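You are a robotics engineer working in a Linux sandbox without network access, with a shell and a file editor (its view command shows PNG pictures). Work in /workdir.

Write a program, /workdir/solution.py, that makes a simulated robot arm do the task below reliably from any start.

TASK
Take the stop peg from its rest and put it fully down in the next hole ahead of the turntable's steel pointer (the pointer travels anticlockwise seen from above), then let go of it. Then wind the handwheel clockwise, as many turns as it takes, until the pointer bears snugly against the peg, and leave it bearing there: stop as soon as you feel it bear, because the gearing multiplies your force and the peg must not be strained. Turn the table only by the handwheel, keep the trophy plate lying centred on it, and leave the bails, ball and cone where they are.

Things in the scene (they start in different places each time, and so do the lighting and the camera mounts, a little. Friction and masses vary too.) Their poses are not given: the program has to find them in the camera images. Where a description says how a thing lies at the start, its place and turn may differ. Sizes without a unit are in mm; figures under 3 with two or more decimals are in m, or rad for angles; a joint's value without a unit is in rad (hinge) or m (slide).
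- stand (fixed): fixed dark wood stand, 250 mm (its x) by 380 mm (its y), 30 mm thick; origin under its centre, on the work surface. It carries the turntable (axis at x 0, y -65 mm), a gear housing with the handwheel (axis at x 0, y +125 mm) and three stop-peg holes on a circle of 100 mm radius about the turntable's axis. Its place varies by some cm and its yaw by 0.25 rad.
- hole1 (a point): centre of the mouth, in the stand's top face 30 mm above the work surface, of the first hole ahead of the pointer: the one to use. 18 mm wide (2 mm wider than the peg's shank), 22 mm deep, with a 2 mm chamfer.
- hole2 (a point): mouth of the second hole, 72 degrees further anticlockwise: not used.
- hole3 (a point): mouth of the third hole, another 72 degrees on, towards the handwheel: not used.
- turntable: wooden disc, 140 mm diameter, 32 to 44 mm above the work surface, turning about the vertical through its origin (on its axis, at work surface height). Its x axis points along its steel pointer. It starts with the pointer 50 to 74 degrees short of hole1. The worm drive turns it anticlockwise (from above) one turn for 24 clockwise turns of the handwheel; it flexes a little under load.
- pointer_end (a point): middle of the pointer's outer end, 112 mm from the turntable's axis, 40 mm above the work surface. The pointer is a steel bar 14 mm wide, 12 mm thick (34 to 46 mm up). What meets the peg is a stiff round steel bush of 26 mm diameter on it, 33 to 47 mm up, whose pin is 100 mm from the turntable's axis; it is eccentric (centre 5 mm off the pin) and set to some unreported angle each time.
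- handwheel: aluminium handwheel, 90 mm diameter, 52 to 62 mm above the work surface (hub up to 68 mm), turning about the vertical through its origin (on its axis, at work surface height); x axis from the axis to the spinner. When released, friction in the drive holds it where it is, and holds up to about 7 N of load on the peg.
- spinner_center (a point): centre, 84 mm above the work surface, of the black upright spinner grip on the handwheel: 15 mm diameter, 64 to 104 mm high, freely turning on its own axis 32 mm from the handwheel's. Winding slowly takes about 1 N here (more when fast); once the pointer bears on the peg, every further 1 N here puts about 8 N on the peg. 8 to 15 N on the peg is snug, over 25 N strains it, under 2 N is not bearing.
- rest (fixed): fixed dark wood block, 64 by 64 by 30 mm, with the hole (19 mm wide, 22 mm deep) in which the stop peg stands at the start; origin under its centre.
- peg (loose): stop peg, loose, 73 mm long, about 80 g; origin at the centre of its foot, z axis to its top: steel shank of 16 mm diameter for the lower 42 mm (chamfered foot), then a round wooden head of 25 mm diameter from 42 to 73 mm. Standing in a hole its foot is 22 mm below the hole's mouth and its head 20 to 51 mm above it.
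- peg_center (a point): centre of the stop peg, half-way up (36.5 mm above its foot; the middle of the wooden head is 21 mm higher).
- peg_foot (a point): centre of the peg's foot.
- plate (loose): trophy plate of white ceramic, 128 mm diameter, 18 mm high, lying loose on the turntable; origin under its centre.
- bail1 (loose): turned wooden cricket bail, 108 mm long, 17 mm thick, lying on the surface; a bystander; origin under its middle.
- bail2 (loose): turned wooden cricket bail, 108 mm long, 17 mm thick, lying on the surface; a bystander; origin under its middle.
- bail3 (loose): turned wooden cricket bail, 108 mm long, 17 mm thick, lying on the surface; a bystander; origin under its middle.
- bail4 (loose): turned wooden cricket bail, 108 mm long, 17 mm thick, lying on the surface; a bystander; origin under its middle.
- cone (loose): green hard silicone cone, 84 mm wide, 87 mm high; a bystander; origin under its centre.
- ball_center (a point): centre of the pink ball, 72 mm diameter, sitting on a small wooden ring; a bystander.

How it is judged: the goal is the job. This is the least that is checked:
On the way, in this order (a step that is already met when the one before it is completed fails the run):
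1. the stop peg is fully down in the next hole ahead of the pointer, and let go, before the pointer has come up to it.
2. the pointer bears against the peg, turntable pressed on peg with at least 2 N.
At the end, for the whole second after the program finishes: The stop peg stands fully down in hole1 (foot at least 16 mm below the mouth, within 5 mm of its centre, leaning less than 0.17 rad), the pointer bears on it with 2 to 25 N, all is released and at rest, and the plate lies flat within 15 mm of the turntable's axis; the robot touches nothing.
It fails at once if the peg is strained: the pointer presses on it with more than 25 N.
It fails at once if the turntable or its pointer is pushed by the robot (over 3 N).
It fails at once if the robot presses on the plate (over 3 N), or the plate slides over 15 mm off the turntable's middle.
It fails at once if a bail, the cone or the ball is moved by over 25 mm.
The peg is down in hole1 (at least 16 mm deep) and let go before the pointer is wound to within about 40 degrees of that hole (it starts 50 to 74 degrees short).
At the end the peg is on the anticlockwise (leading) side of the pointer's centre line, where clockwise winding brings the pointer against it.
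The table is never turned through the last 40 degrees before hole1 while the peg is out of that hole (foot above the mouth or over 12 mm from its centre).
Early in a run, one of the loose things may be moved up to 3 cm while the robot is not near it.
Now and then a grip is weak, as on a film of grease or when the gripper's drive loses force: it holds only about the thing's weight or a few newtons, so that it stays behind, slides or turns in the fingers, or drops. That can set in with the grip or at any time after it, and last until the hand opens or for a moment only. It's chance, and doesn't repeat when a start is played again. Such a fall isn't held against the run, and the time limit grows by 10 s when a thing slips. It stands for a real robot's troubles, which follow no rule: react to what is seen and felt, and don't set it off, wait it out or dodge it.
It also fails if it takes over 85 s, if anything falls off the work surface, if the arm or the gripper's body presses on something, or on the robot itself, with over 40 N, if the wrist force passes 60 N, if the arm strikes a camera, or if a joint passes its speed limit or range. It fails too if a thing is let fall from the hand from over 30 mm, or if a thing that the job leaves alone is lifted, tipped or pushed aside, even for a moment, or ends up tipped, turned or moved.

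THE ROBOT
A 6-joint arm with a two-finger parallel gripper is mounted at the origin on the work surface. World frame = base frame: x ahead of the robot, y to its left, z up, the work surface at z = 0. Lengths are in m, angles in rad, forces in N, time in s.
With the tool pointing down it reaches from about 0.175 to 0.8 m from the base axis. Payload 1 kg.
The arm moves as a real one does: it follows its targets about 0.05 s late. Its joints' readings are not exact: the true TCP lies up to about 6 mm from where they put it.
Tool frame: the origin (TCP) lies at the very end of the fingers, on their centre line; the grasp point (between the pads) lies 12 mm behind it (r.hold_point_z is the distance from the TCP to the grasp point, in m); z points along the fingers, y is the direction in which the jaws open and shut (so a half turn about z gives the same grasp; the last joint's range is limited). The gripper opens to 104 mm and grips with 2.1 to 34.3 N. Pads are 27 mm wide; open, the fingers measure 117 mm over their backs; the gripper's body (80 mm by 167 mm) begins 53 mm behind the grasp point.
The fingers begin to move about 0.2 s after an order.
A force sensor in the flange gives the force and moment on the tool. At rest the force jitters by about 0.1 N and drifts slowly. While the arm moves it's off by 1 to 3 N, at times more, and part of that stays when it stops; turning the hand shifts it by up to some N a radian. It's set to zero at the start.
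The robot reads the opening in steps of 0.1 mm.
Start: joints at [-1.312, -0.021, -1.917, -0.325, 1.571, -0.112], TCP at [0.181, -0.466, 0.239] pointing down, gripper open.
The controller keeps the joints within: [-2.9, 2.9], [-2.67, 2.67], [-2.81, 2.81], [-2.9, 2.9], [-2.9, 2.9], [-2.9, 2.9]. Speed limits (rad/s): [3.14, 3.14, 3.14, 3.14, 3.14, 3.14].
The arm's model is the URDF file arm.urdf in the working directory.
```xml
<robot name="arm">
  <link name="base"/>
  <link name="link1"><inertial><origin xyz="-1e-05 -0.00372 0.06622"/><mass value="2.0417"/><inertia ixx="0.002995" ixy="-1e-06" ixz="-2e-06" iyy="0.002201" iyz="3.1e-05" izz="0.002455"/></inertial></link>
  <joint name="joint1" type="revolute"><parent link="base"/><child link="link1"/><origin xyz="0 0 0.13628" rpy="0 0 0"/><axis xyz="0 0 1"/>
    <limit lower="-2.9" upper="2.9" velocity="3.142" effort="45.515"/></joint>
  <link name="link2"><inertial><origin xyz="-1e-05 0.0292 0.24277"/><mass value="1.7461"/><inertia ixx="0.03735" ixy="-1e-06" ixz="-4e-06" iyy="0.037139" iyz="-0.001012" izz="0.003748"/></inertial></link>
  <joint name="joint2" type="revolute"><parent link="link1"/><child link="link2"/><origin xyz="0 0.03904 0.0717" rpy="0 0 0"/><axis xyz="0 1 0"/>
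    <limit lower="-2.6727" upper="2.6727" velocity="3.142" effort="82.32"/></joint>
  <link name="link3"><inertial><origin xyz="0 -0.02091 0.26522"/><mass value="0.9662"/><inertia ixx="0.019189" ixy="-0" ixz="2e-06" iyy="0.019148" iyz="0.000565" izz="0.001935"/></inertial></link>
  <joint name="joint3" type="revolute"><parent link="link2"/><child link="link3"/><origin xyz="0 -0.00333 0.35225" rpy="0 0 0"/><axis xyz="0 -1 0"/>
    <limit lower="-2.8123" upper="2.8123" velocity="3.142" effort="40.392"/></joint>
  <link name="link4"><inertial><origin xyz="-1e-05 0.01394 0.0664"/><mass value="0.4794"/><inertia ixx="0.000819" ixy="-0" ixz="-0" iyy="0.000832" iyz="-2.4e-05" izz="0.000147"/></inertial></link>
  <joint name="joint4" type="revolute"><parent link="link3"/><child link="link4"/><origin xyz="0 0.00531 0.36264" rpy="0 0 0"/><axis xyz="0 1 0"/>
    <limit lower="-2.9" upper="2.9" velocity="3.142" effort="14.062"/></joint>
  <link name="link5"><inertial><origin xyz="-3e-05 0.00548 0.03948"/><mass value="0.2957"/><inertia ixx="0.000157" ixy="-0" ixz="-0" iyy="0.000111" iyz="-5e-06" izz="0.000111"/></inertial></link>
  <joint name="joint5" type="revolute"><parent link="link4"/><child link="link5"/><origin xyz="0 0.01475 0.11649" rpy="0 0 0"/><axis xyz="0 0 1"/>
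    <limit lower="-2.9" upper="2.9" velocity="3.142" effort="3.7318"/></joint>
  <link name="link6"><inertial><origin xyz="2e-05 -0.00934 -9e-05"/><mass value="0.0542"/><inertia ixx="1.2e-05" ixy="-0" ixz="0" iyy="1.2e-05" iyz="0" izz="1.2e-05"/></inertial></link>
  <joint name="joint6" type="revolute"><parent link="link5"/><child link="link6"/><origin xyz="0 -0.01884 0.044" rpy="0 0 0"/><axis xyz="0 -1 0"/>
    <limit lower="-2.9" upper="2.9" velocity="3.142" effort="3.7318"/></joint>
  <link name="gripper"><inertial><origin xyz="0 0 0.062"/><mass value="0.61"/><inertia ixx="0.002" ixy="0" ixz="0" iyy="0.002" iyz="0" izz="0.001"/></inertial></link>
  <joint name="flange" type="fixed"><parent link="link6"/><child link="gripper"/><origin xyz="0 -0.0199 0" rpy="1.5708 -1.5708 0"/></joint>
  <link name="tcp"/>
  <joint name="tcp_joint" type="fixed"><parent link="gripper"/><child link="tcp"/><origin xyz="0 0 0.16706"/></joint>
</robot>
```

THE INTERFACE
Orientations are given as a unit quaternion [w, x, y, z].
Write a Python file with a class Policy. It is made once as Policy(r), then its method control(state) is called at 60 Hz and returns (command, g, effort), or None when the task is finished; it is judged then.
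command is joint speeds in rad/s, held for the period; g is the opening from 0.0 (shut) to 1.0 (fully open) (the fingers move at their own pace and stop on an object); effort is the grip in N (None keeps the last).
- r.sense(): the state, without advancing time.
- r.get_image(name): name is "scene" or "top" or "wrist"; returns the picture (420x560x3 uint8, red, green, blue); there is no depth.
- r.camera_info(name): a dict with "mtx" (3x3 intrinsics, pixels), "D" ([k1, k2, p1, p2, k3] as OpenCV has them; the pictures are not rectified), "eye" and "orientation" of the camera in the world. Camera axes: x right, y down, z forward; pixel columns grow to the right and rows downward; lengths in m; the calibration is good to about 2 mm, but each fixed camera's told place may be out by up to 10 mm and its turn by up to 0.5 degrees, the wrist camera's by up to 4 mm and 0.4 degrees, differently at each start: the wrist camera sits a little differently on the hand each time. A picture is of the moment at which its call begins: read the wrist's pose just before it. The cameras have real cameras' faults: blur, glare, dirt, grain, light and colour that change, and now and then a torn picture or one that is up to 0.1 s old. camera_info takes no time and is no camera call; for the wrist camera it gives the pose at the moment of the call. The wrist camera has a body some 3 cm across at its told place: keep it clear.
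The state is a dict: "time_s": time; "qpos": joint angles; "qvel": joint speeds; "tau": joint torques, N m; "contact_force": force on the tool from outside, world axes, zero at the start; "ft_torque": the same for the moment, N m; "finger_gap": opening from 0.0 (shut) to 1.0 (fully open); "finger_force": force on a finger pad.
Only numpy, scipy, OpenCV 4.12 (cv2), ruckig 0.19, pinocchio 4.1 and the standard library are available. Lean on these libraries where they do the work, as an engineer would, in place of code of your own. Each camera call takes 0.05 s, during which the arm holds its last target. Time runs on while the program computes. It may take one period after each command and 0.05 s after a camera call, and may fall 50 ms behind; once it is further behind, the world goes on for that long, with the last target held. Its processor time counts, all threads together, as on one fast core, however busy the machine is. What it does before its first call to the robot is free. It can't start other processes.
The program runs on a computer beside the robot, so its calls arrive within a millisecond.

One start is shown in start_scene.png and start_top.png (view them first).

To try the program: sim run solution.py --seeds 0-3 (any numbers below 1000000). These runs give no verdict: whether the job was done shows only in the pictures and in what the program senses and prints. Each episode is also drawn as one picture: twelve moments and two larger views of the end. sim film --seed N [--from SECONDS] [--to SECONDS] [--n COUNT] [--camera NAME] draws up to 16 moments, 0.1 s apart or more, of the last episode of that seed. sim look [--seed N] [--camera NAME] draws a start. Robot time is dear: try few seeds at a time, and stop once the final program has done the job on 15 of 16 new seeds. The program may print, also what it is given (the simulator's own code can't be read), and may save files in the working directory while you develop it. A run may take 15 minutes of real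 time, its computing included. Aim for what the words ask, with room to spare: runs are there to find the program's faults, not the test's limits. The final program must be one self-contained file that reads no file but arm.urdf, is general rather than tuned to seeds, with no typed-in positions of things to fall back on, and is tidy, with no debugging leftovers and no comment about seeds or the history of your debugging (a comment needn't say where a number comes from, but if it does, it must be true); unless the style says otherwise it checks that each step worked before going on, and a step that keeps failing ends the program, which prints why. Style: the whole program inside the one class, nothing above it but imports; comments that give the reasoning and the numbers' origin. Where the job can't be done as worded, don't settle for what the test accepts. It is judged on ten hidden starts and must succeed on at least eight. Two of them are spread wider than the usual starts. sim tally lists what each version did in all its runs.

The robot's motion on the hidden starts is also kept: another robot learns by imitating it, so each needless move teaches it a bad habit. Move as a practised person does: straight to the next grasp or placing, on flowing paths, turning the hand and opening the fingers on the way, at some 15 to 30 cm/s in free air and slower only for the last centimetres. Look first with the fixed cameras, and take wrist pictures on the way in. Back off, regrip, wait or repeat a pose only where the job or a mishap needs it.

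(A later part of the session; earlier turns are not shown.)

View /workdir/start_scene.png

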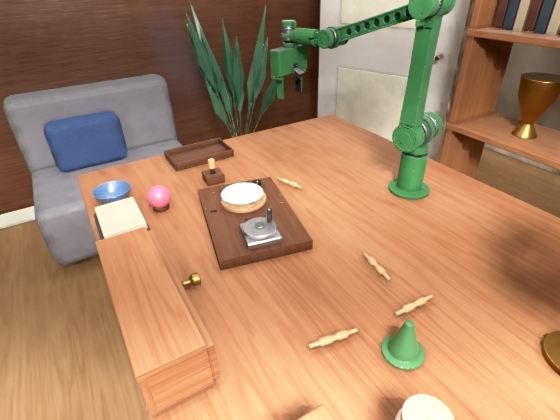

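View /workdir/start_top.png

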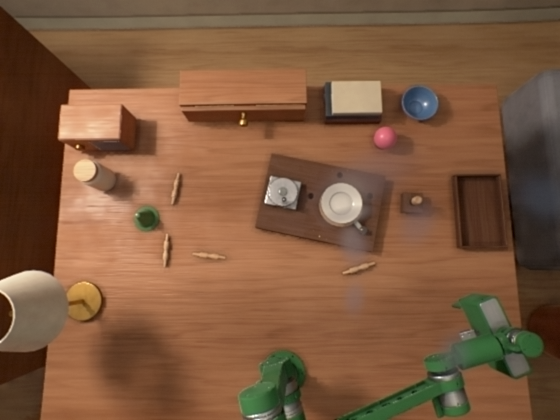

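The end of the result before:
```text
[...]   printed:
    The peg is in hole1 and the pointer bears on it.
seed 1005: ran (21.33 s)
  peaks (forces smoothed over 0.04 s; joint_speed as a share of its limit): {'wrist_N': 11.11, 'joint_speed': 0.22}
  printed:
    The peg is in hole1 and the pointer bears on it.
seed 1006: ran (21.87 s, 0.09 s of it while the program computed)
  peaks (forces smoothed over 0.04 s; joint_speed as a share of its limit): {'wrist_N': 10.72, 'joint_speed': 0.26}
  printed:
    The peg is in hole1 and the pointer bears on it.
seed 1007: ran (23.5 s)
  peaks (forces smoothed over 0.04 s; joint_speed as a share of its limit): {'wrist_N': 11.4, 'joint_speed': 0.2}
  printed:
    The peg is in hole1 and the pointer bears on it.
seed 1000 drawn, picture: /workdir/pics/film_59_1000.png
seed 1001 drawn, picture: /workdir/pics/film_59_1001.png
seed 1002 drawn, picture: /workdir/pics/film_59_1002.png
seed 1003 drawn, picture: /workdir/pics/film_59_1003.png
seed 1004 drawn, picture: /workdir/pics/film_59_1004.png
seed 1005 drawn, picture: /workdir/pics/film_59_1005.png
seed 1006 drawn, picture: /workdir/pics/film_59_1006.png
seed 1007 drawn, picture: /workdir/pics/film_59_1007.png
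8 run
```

```bash
cd /workdir; sim run solution.py --seeds 1008-1015 | grep -v drawn; python -c "
import cv2,glob,numpy as np
T=[]
for s in range(1000,1016):
    im=cv2.imread(glob.glob(f'pics/film_*_{s}.png')[0])[770:990,720:1080]
    T.append(cv2.putText(cv2.resize(im,None,fx=1.5,fy=1.5,interpolation=cv2.INTER_CUBIC),str(s),(0,15),0,.6,(255,255,255)))
cv2.imwrite('m.png',np.vstack([np.hstack(T[4*k:4*k+4]) for k in range(4)]))"
```

View /workdir/m.png

```text
seed 1008: ran (23.65 s)
  peaks (forces smoothed over 0.04 s; joint_speed as a share of its limit): {'wrist_N': 10.95, 'joint_speed': 0.18}
  printed:
    The peg is in hole1 and the pointer bears on it.
seed 1009: ran (23.95 s)
  peaks (forces smoothed over 0.04 s; joint_speed as a share of its limit): {'wrist_N': 14.23, 'joint_speed': 0.31}
  printed:
    The peg is in hole1 and the pointer bears on it.
seed 1010: ran (23.14 s, 0.09 s of it while the program computed)
  peaks (forces smoothed over 0.04 s; joint_speed as a share of its limit): {'wrist_N': 13.6, 'joint_speed': 0.25}
  printed:
    The peg is in hole1 and the pointer bears on it.
seed 1011: ran (19.87 s)
  peaks (forces smoothed over 0.04 s; joint_speed as a share of its limit): {'wrist_N': 11.12, 'joint_speed': 0.3}
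  printed:
    The peg is in hole1 and the pointer bears on it.
seed 1012: ran (20.78 s, 0.05 s of it while the program computed)
  peaks (forces smoothed over 0.04 s; joint_speed as a share of its limit): {'wrist_N': 9.96, 'joint_speed': 0.21}
  printed:
    The peg is in hole1 and the pointer bears on it.
seed 1013: ran (21.03 s)
  peaks (forces smoothed over 0.04 s; joint_speed as a share of its limit): {'wrist_N': 10.77, 'joint_speed': 0.25}
  printed:
    The peg is in hole1 and the pointer bears on it.
seed 1014: ran (20.87 s)
  peaks (forces smoothed over 0.04 s; joint_speed as a share of its limit): {'wrist_N': 12.9, 'joint_speed': 0.2}
  printed:
    The peg is in hole1 and the pointer bears on it.
seed 1015: ran (25.3 s, 0.05 s of it while the program computed)
  peaks (forces smoothed over 0.04 s; joint_speed as a share of its limit): {'wrist_N': 19.65, 'joint_speed': 0.26}
  printed:
    The spinner slipped in the fingers: taking it again.
    The peg is in hole1 and the pointer bears on it.
8 run
```

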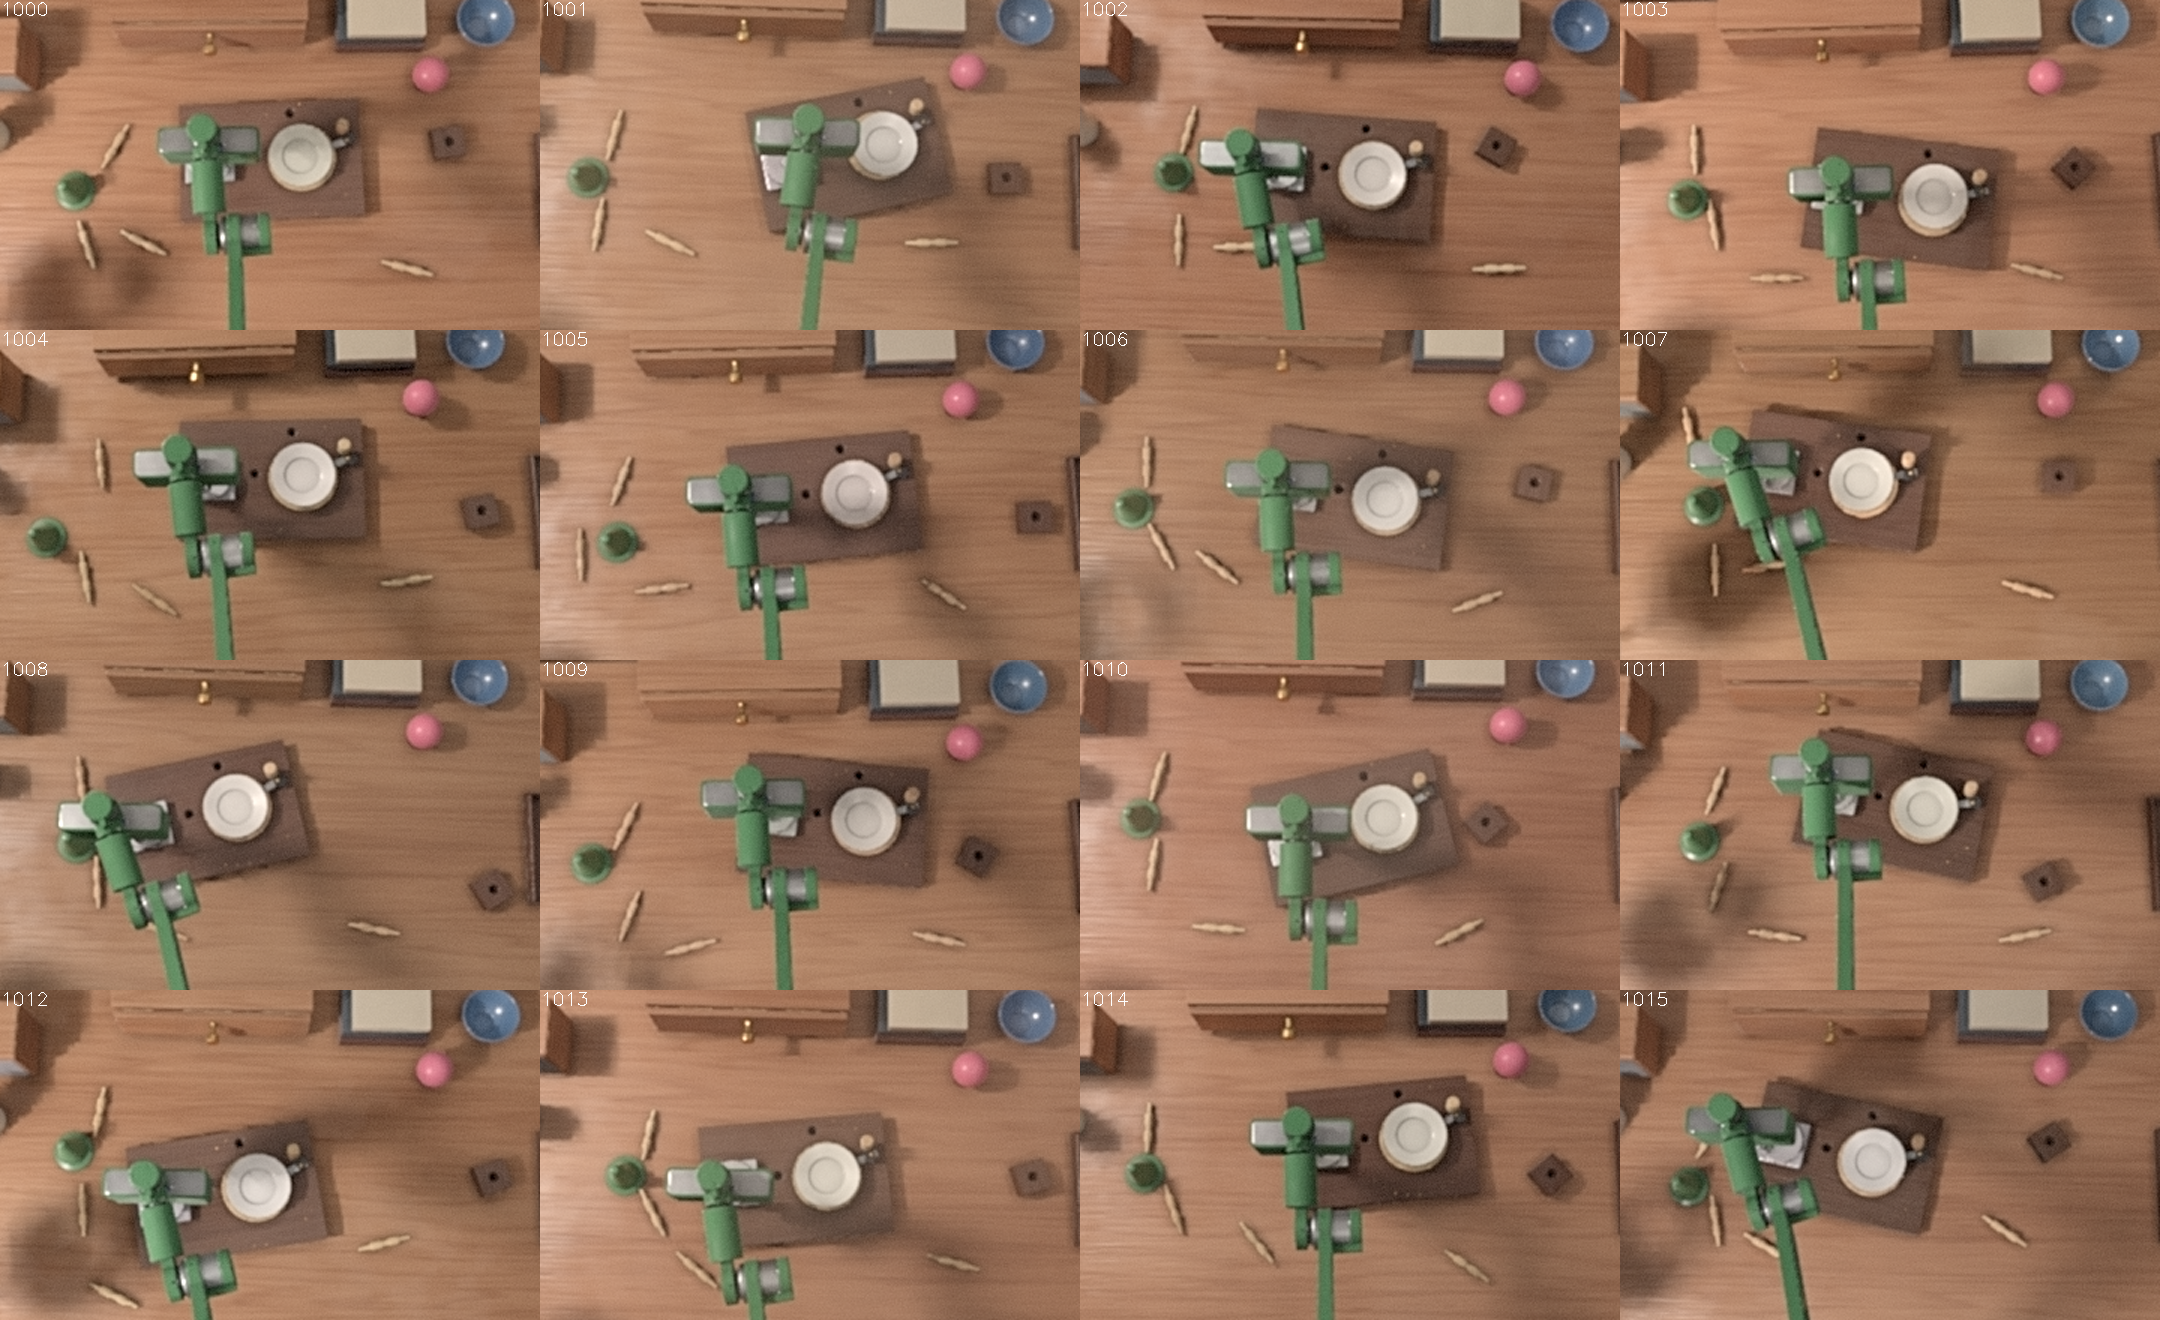

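```bash
cd /workdir; sim film --seed 1015 --from 9.5 --to 25 --n 16 --camera wrist; sed -n '405,$p' solution.py | head -150; grep -n 'note\|trace\|seed\|open(' solution.py; sim tally | tail -8
```

```text
picture: /workdir/pics/part_2_1015.png
                    self.free_forces.append(felt[-1] - self.DRAG * rate)
                # The speed dies away as the load rises, so the arm's lag cannot overshoot it.
                wanted = np.clip(0.8 * (self.SNUG - load), -0.4, wanted)
                firm = firm + 1 if abs(self.SNUG - load) < 0.25 else 0
            rate += np.clip(wanted - rate, -0.15, 0.1)
            step = rate * self.DT
            wary -= step
            self.turned_by(step)
            # Yield along and across the crank, so that nearly all the force is the winding force,
            # and learn the wheel's centre from the circle that the hand is made to follow.
            radius += np.clip(0.0015 * (force @ radial), -0.02, 0.02) * self.DT
            z += 0.0005 * self.wrench(2)[2] * self.DT
            wheel = wheel + 0.5 * (arm - self.CRANK * radial) * abs(step)
            offset *= 0.95
            # Joints 1 and 5 have play and give about 5 mm sideways at full speed: lead them by as much.
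            sideways = self.unit(np.arctan2(wheel[1], wheel[0]) + np.pi / 2)
            lead = 0.0016 * rate * (self.unit(self.spinner_angle - np.pi / 2) @ sideways) * sideways
            yield self.servo(np.r_[wheel + radius * self.unit(self.spinner_angle) + lead + offset, z, 0, 0])
        return True

    def turned_by(self, clockwise):
        self.spinner_angle -= clockwise
        self.to_touch = self.to_touch - clockwise

    # ------------------------------------------------------------ motion and touch

    def servo(self, pose):
        """Joint speeds that take the target to this pose. The arm's own servo removes steady errors."""
        if self.carrying and self.gap() < 0.012:
            raise self.Dropped
        q = self.ik(pose, self.target)
        if q is None:
            raise self.Failed("the hand's path leaves the arm's reach")
        step = np.clip(q - self.target, -2.5 * self.DT, 2.5 * self.DT)
        self.target = self.target + step
        self.velocity, self.pose = (pose - self.pose) / self.DT, pose
        return step / self.DT

    def move(self, goal, speed=0.28, blend=0.0, give=0.0, stop=None):
        """Jerk-limited move that hands over to the next within `blend` of the goal and yields to side
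        forces by `give` m/s per N. True if `stop` cut it short."""
        way = goal[:3] - self.pose[:3]
        plan, path = ruckig.InputParameter(5), ruckig.Trajectory(5)
        # Rounded, because ruckig can fail on differences of the order of 1e-16.
        plan.current_position, plan.current_velocity, plan.target_position = (
            np.round(v, 6) for v in (self.pose, self.velocity, goal))
        plan.max_velocity = [speed * (abs(way).max() + 1e-6) / (np.linalg.norm(way) + 1e-6)] * 3 + [1.5, 1.2]
        plan.max_acceleration, plan.max_jerk = [0.9] * 3 + [4.0] * 2, [7.0] * 3 + [30.0] * 2
        if way[2] > 0:  # gain height first, for clearance
            together, alone = ruckig.Synchronization.Time, ruckig.Synchronization.No
            plan.per_dof_synchronization = [together, together, alone, together, together]
        self.planner.calculate(plan, path)
        given = np.zeros(5)
        for t in np.arange(0, path.duration, self.DT) + self.DT:
            if stop and stop():
                yield self.servo(np.r_[self.pose[:2], self.here()[2], self.pose[3:]])
                self.velocity = np.zeros(5)
                return True
            given[:2] += np.clip(give * self.side_force(1), -0.015, 0.015) * self.DT
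            yield self.servo(path.at_time(min(t, path.duration))[0] + given)
            left = goal + given - self.pose
            if np.linalg.norm(left[:3]) < blend and abs(left[3:]).max() < 0.1:
                break
        return False

    def rise(self, z, clear=0.105):
        """Goes up towards z until the fingertips are above `clear`, for the next move to flow on from."""
        if self.pose[2] < clear:
            yield from self.move([*self.pose[:2], z, *self.pose[3:]], 0.25, blend=z - clear)

    def hold(self, seconds):
        for _ in range(round(seconds / self.DT)):
            yield self.servo(self.pose)

    def grip(self, effort):
        self.opening, self.effort = 0.0, effort
        yield from self.hold(0.2)  # the fingers' delay: the hand is still and touches nothing
        self.tare(6)
        yield from self.hold(0.05)
        for _ in range(30):
            before = self.gap()
            yield from self.hold(2 * self.DT)
            if before < 0.03 and before - self.gap() < 0.0003:
                break

    def release(self, opening):
        free = self.gap() + 0.008
        self.opening = opening
        for _ in range(60):
            if self.gap() > free:
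                return
            yield self.servo(self.pose)
        raise self.Failed("the fingers do not open")

    def fk(self, q):
        pin.framesForwardKinematics(self.model, self.data, q)
        return self.data.oMf[self.tcp_id].copy()

    def ik(self, pose, q):
        """Newton's method from nearby joints q. None if the pose is out of reach or of the joints' range."""
        rotation = self.rotation(pose)
        for _ in range(8):
            tcp = self.fk(q)
            error = np.r_[pose[:3] - tcp.translation, pin.log3(rotation @ tcp.rotation.T)]
            if abs(error).max() < 1e-6:
                return q if (abs(q) < self.model.upperPositionLimit - 0.05).all() else None
            jacobian = pin.computeFrameJacobian(self.model, self.data, q, self.tcp_id, pin.LOCAL_WORLD_ALIGNED)
            q = q + np.linalg.solve(jacobian, error)
        return None

    def reachable(self, pose):
        q = self.target
        for between in np.linspace(self.pose, pose, 16):
            q = self.ik(between, q)
            if q is None:
                return False
        return q[2] < -0.35  # a nearly straight elbow would have to race

    @staticmethod
    def rotation(pose):
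        return Rotation.from_euler("xyz", [np.pi, pose[4], pose[3]]).as_matrix()

    def here(self):
        return self.fk(self.state["qpos"]).translation

    def foot(self):
        return self.fk(self.state["qpos"]).act(self.contact)

    def foot_at(self, place, z, yaw, lean):
        pose = np.r_[place, z, yaw, lean]
        pose[:3] -= self.rotation(pose) @ self.contact
        return pose

    def gap(self):
        return self.state["finger_gap"] * self.FULL_OPENING

    def wrench(self, n=3):
        return np.mean(list(self.wrenches)[-n:], 0) - self.zero

    def tare(self, n=3):
        self.zero = self.zero + self.wrench(n)

    def side_force(self, n=2):
        """Horizontal force on the held thing. While the arm moves, the moment divided by its lever
        is several times steadier than the force reading."""
        lever = self.rotation(self.pose) @ (self.contact + [0, 0, self.SENSOR_TO_TCP])
        _, _, fz, mx, my, _ = self.wrench(n)
        return (np.array([my, -mx]) + lever[:2] * fz) / lever[2]

    # ------------------------------------------------------------------ geometry
26:    # The stand in its own frame and the peg, from the task's text unless noted.
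version 20, dev.py: 1 runs, on seeds 12; peak wrist force 14 N, highest fall 49 mm, largest shift of a thing to be left alone 0 mm
version 21, dev.py: 1 runs, on seeds 13; peak wrist force 10 N, highest fall 67 mm, largest shift of a thing to be left alone 0 mm
version 22, dev.py: 1 runs, on seeds 14; peak wrist force 9 N, highest fall 0 mm, largest shift of a thing to be left alone 0 mm
version 23, dev.py: 1 runs, on seeds 15; peak wrist force 12 N, highest fall 0 mm, largest shift of a thing to be left alone 0 mm
version 24, dev.py: 1 runs, on seeds 12; peak wrist force 13 N, highest fall 59 mm, largest shift of a thing to be left alone 0 mm
version 25, dev.py: 3 runs, on seeds 16-18; peak wrist force 11 N, highest fall 0 mm, largest shift of a thing to be left alone 0 mm
version 26, dev.py: 1 runs, on seeds 19; peak wrist force 13 N, highest fall 0 mm, largest shift of a thing to be left alone 0 mm
version 27, solution.py as it stands: 16 runs, on seeds 1000-1015; peak wrist force 20 N, highest fall 0 mm, largest shift of a thing to be left alone 0 mm
```

View /workdir/pics/part_2_1015.png

```bash
cd /workdir; sim tally | cut -c1-220 | head -22
```

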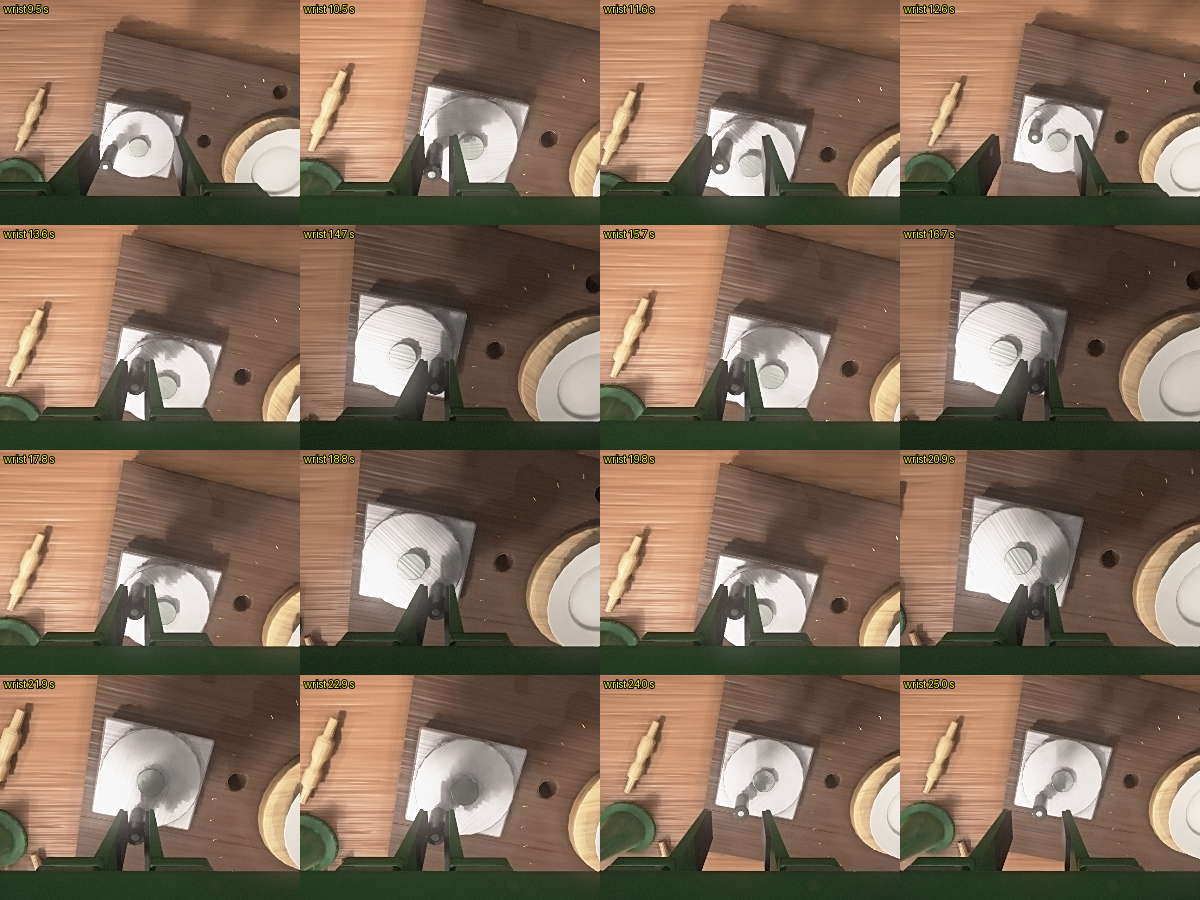

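```text
versions 1-15: 38 runs
version 16, dev.py: 1 runs, on seeds 7; peak wrist force 1 N, highest fall 37 mm, largest shift of a thing to be left alone 0 mm
version 17, dev.py: 1 runs, on seeds 12; peak wrist force 62 N, highest fall 0 mm, largest shift of a thing to be left alone 0 mm
version 18, dev.py: 1 runs, on seeds 11; peak wrist force 12 N, highest fall 0 mm, largest shift of a thing to be left alone 0 mm
version 19, dev.py: 1 runs, on seeds 7; peak wrist force 9 N, highest fall 57 mm, largest shift of a thing to be left alone 0 mm
version 20, dev.py: 1 runs, on seeds 12; peak wrist force 14 N, highest fall 49 mm, largest shift of a thing to be left alone 0 mm
version 21, dev.py: 1 runs, on seeds 13; peak wrist force 10 N, highest fall 67 mm, largest shift of a thing to be left alone 0 mm
version 22, dev.py: 1 runs, on seeds 14; peak wrist force 9 N, highest fall 0 mm, largest shift of a thing to be left alone 0 mm
version 23, dev.py: 1 runs, on seeds 15; peak wrist force 12 N, highest fall 0 mm, largest shift of a thing to be left alone 0 mm
version 24, dev.py: 1 runs, on seeds 12; peak wrist force 13 N, highest fall 59 mm, largest shift of a thing to be left alone 0 mm
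version 25, dev.py: 3 runs, on seeds 16-18; peak wrist force 11 N, highest fall 0 mm, largest shift of a thing to be left alone 0 mm
version 26, dev.py: 1 runs, on seeds 19; peak wrist force 13 N, highest fall 0 mm, largest shift of a thing to be left alone 0 mm
version 27, solution.py as it stands: 16 runs, on seeds 1000-1015; peak wrist force 20 N, highest fall 0 mm, largest shift of a thing to be left alone 0 mm
```

```bash
cd /workdir; sim film --seed 1015 --from 10.2 --to 11.7 --n 16 --camera wrist
```

View /workdir/pics/part_3_1015.png

```text
picture: /workdir/pics/part_3_1015.png
```

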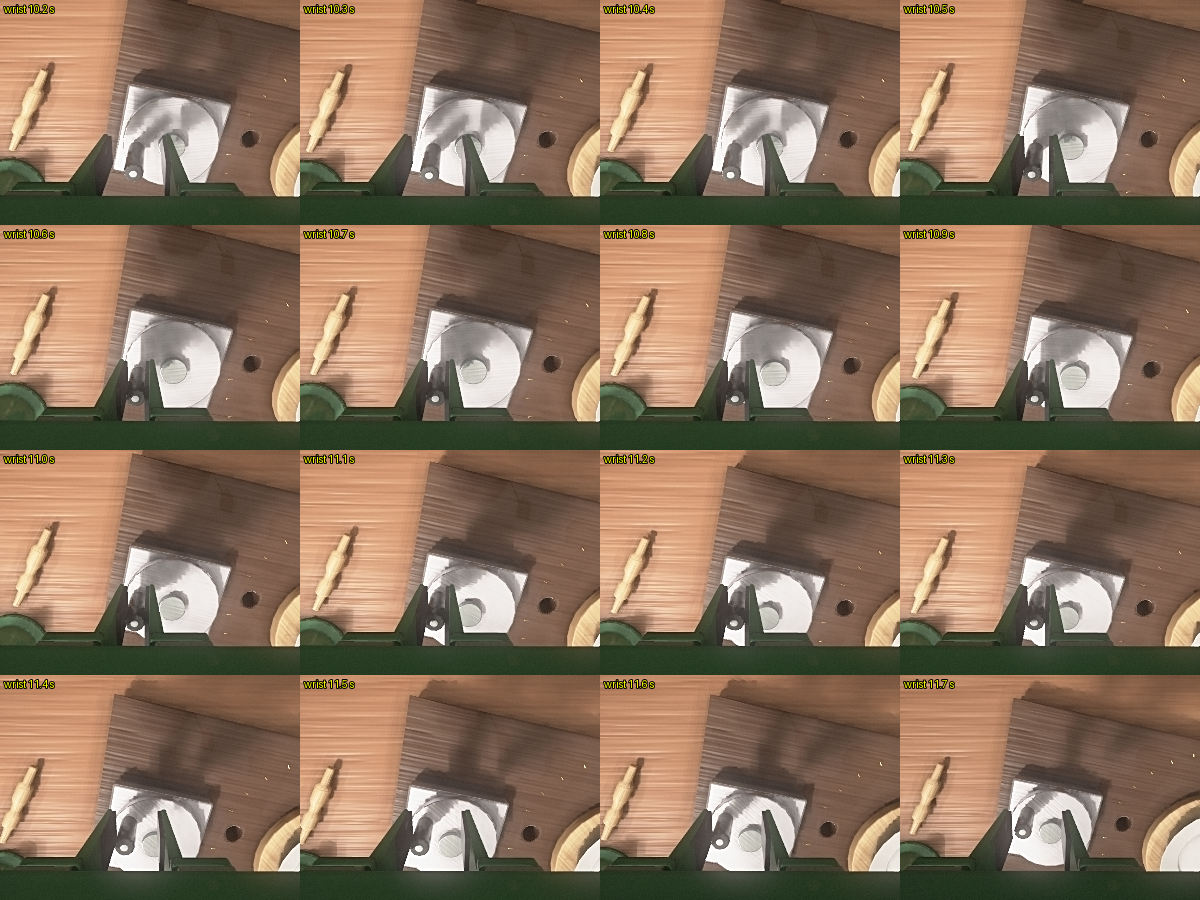

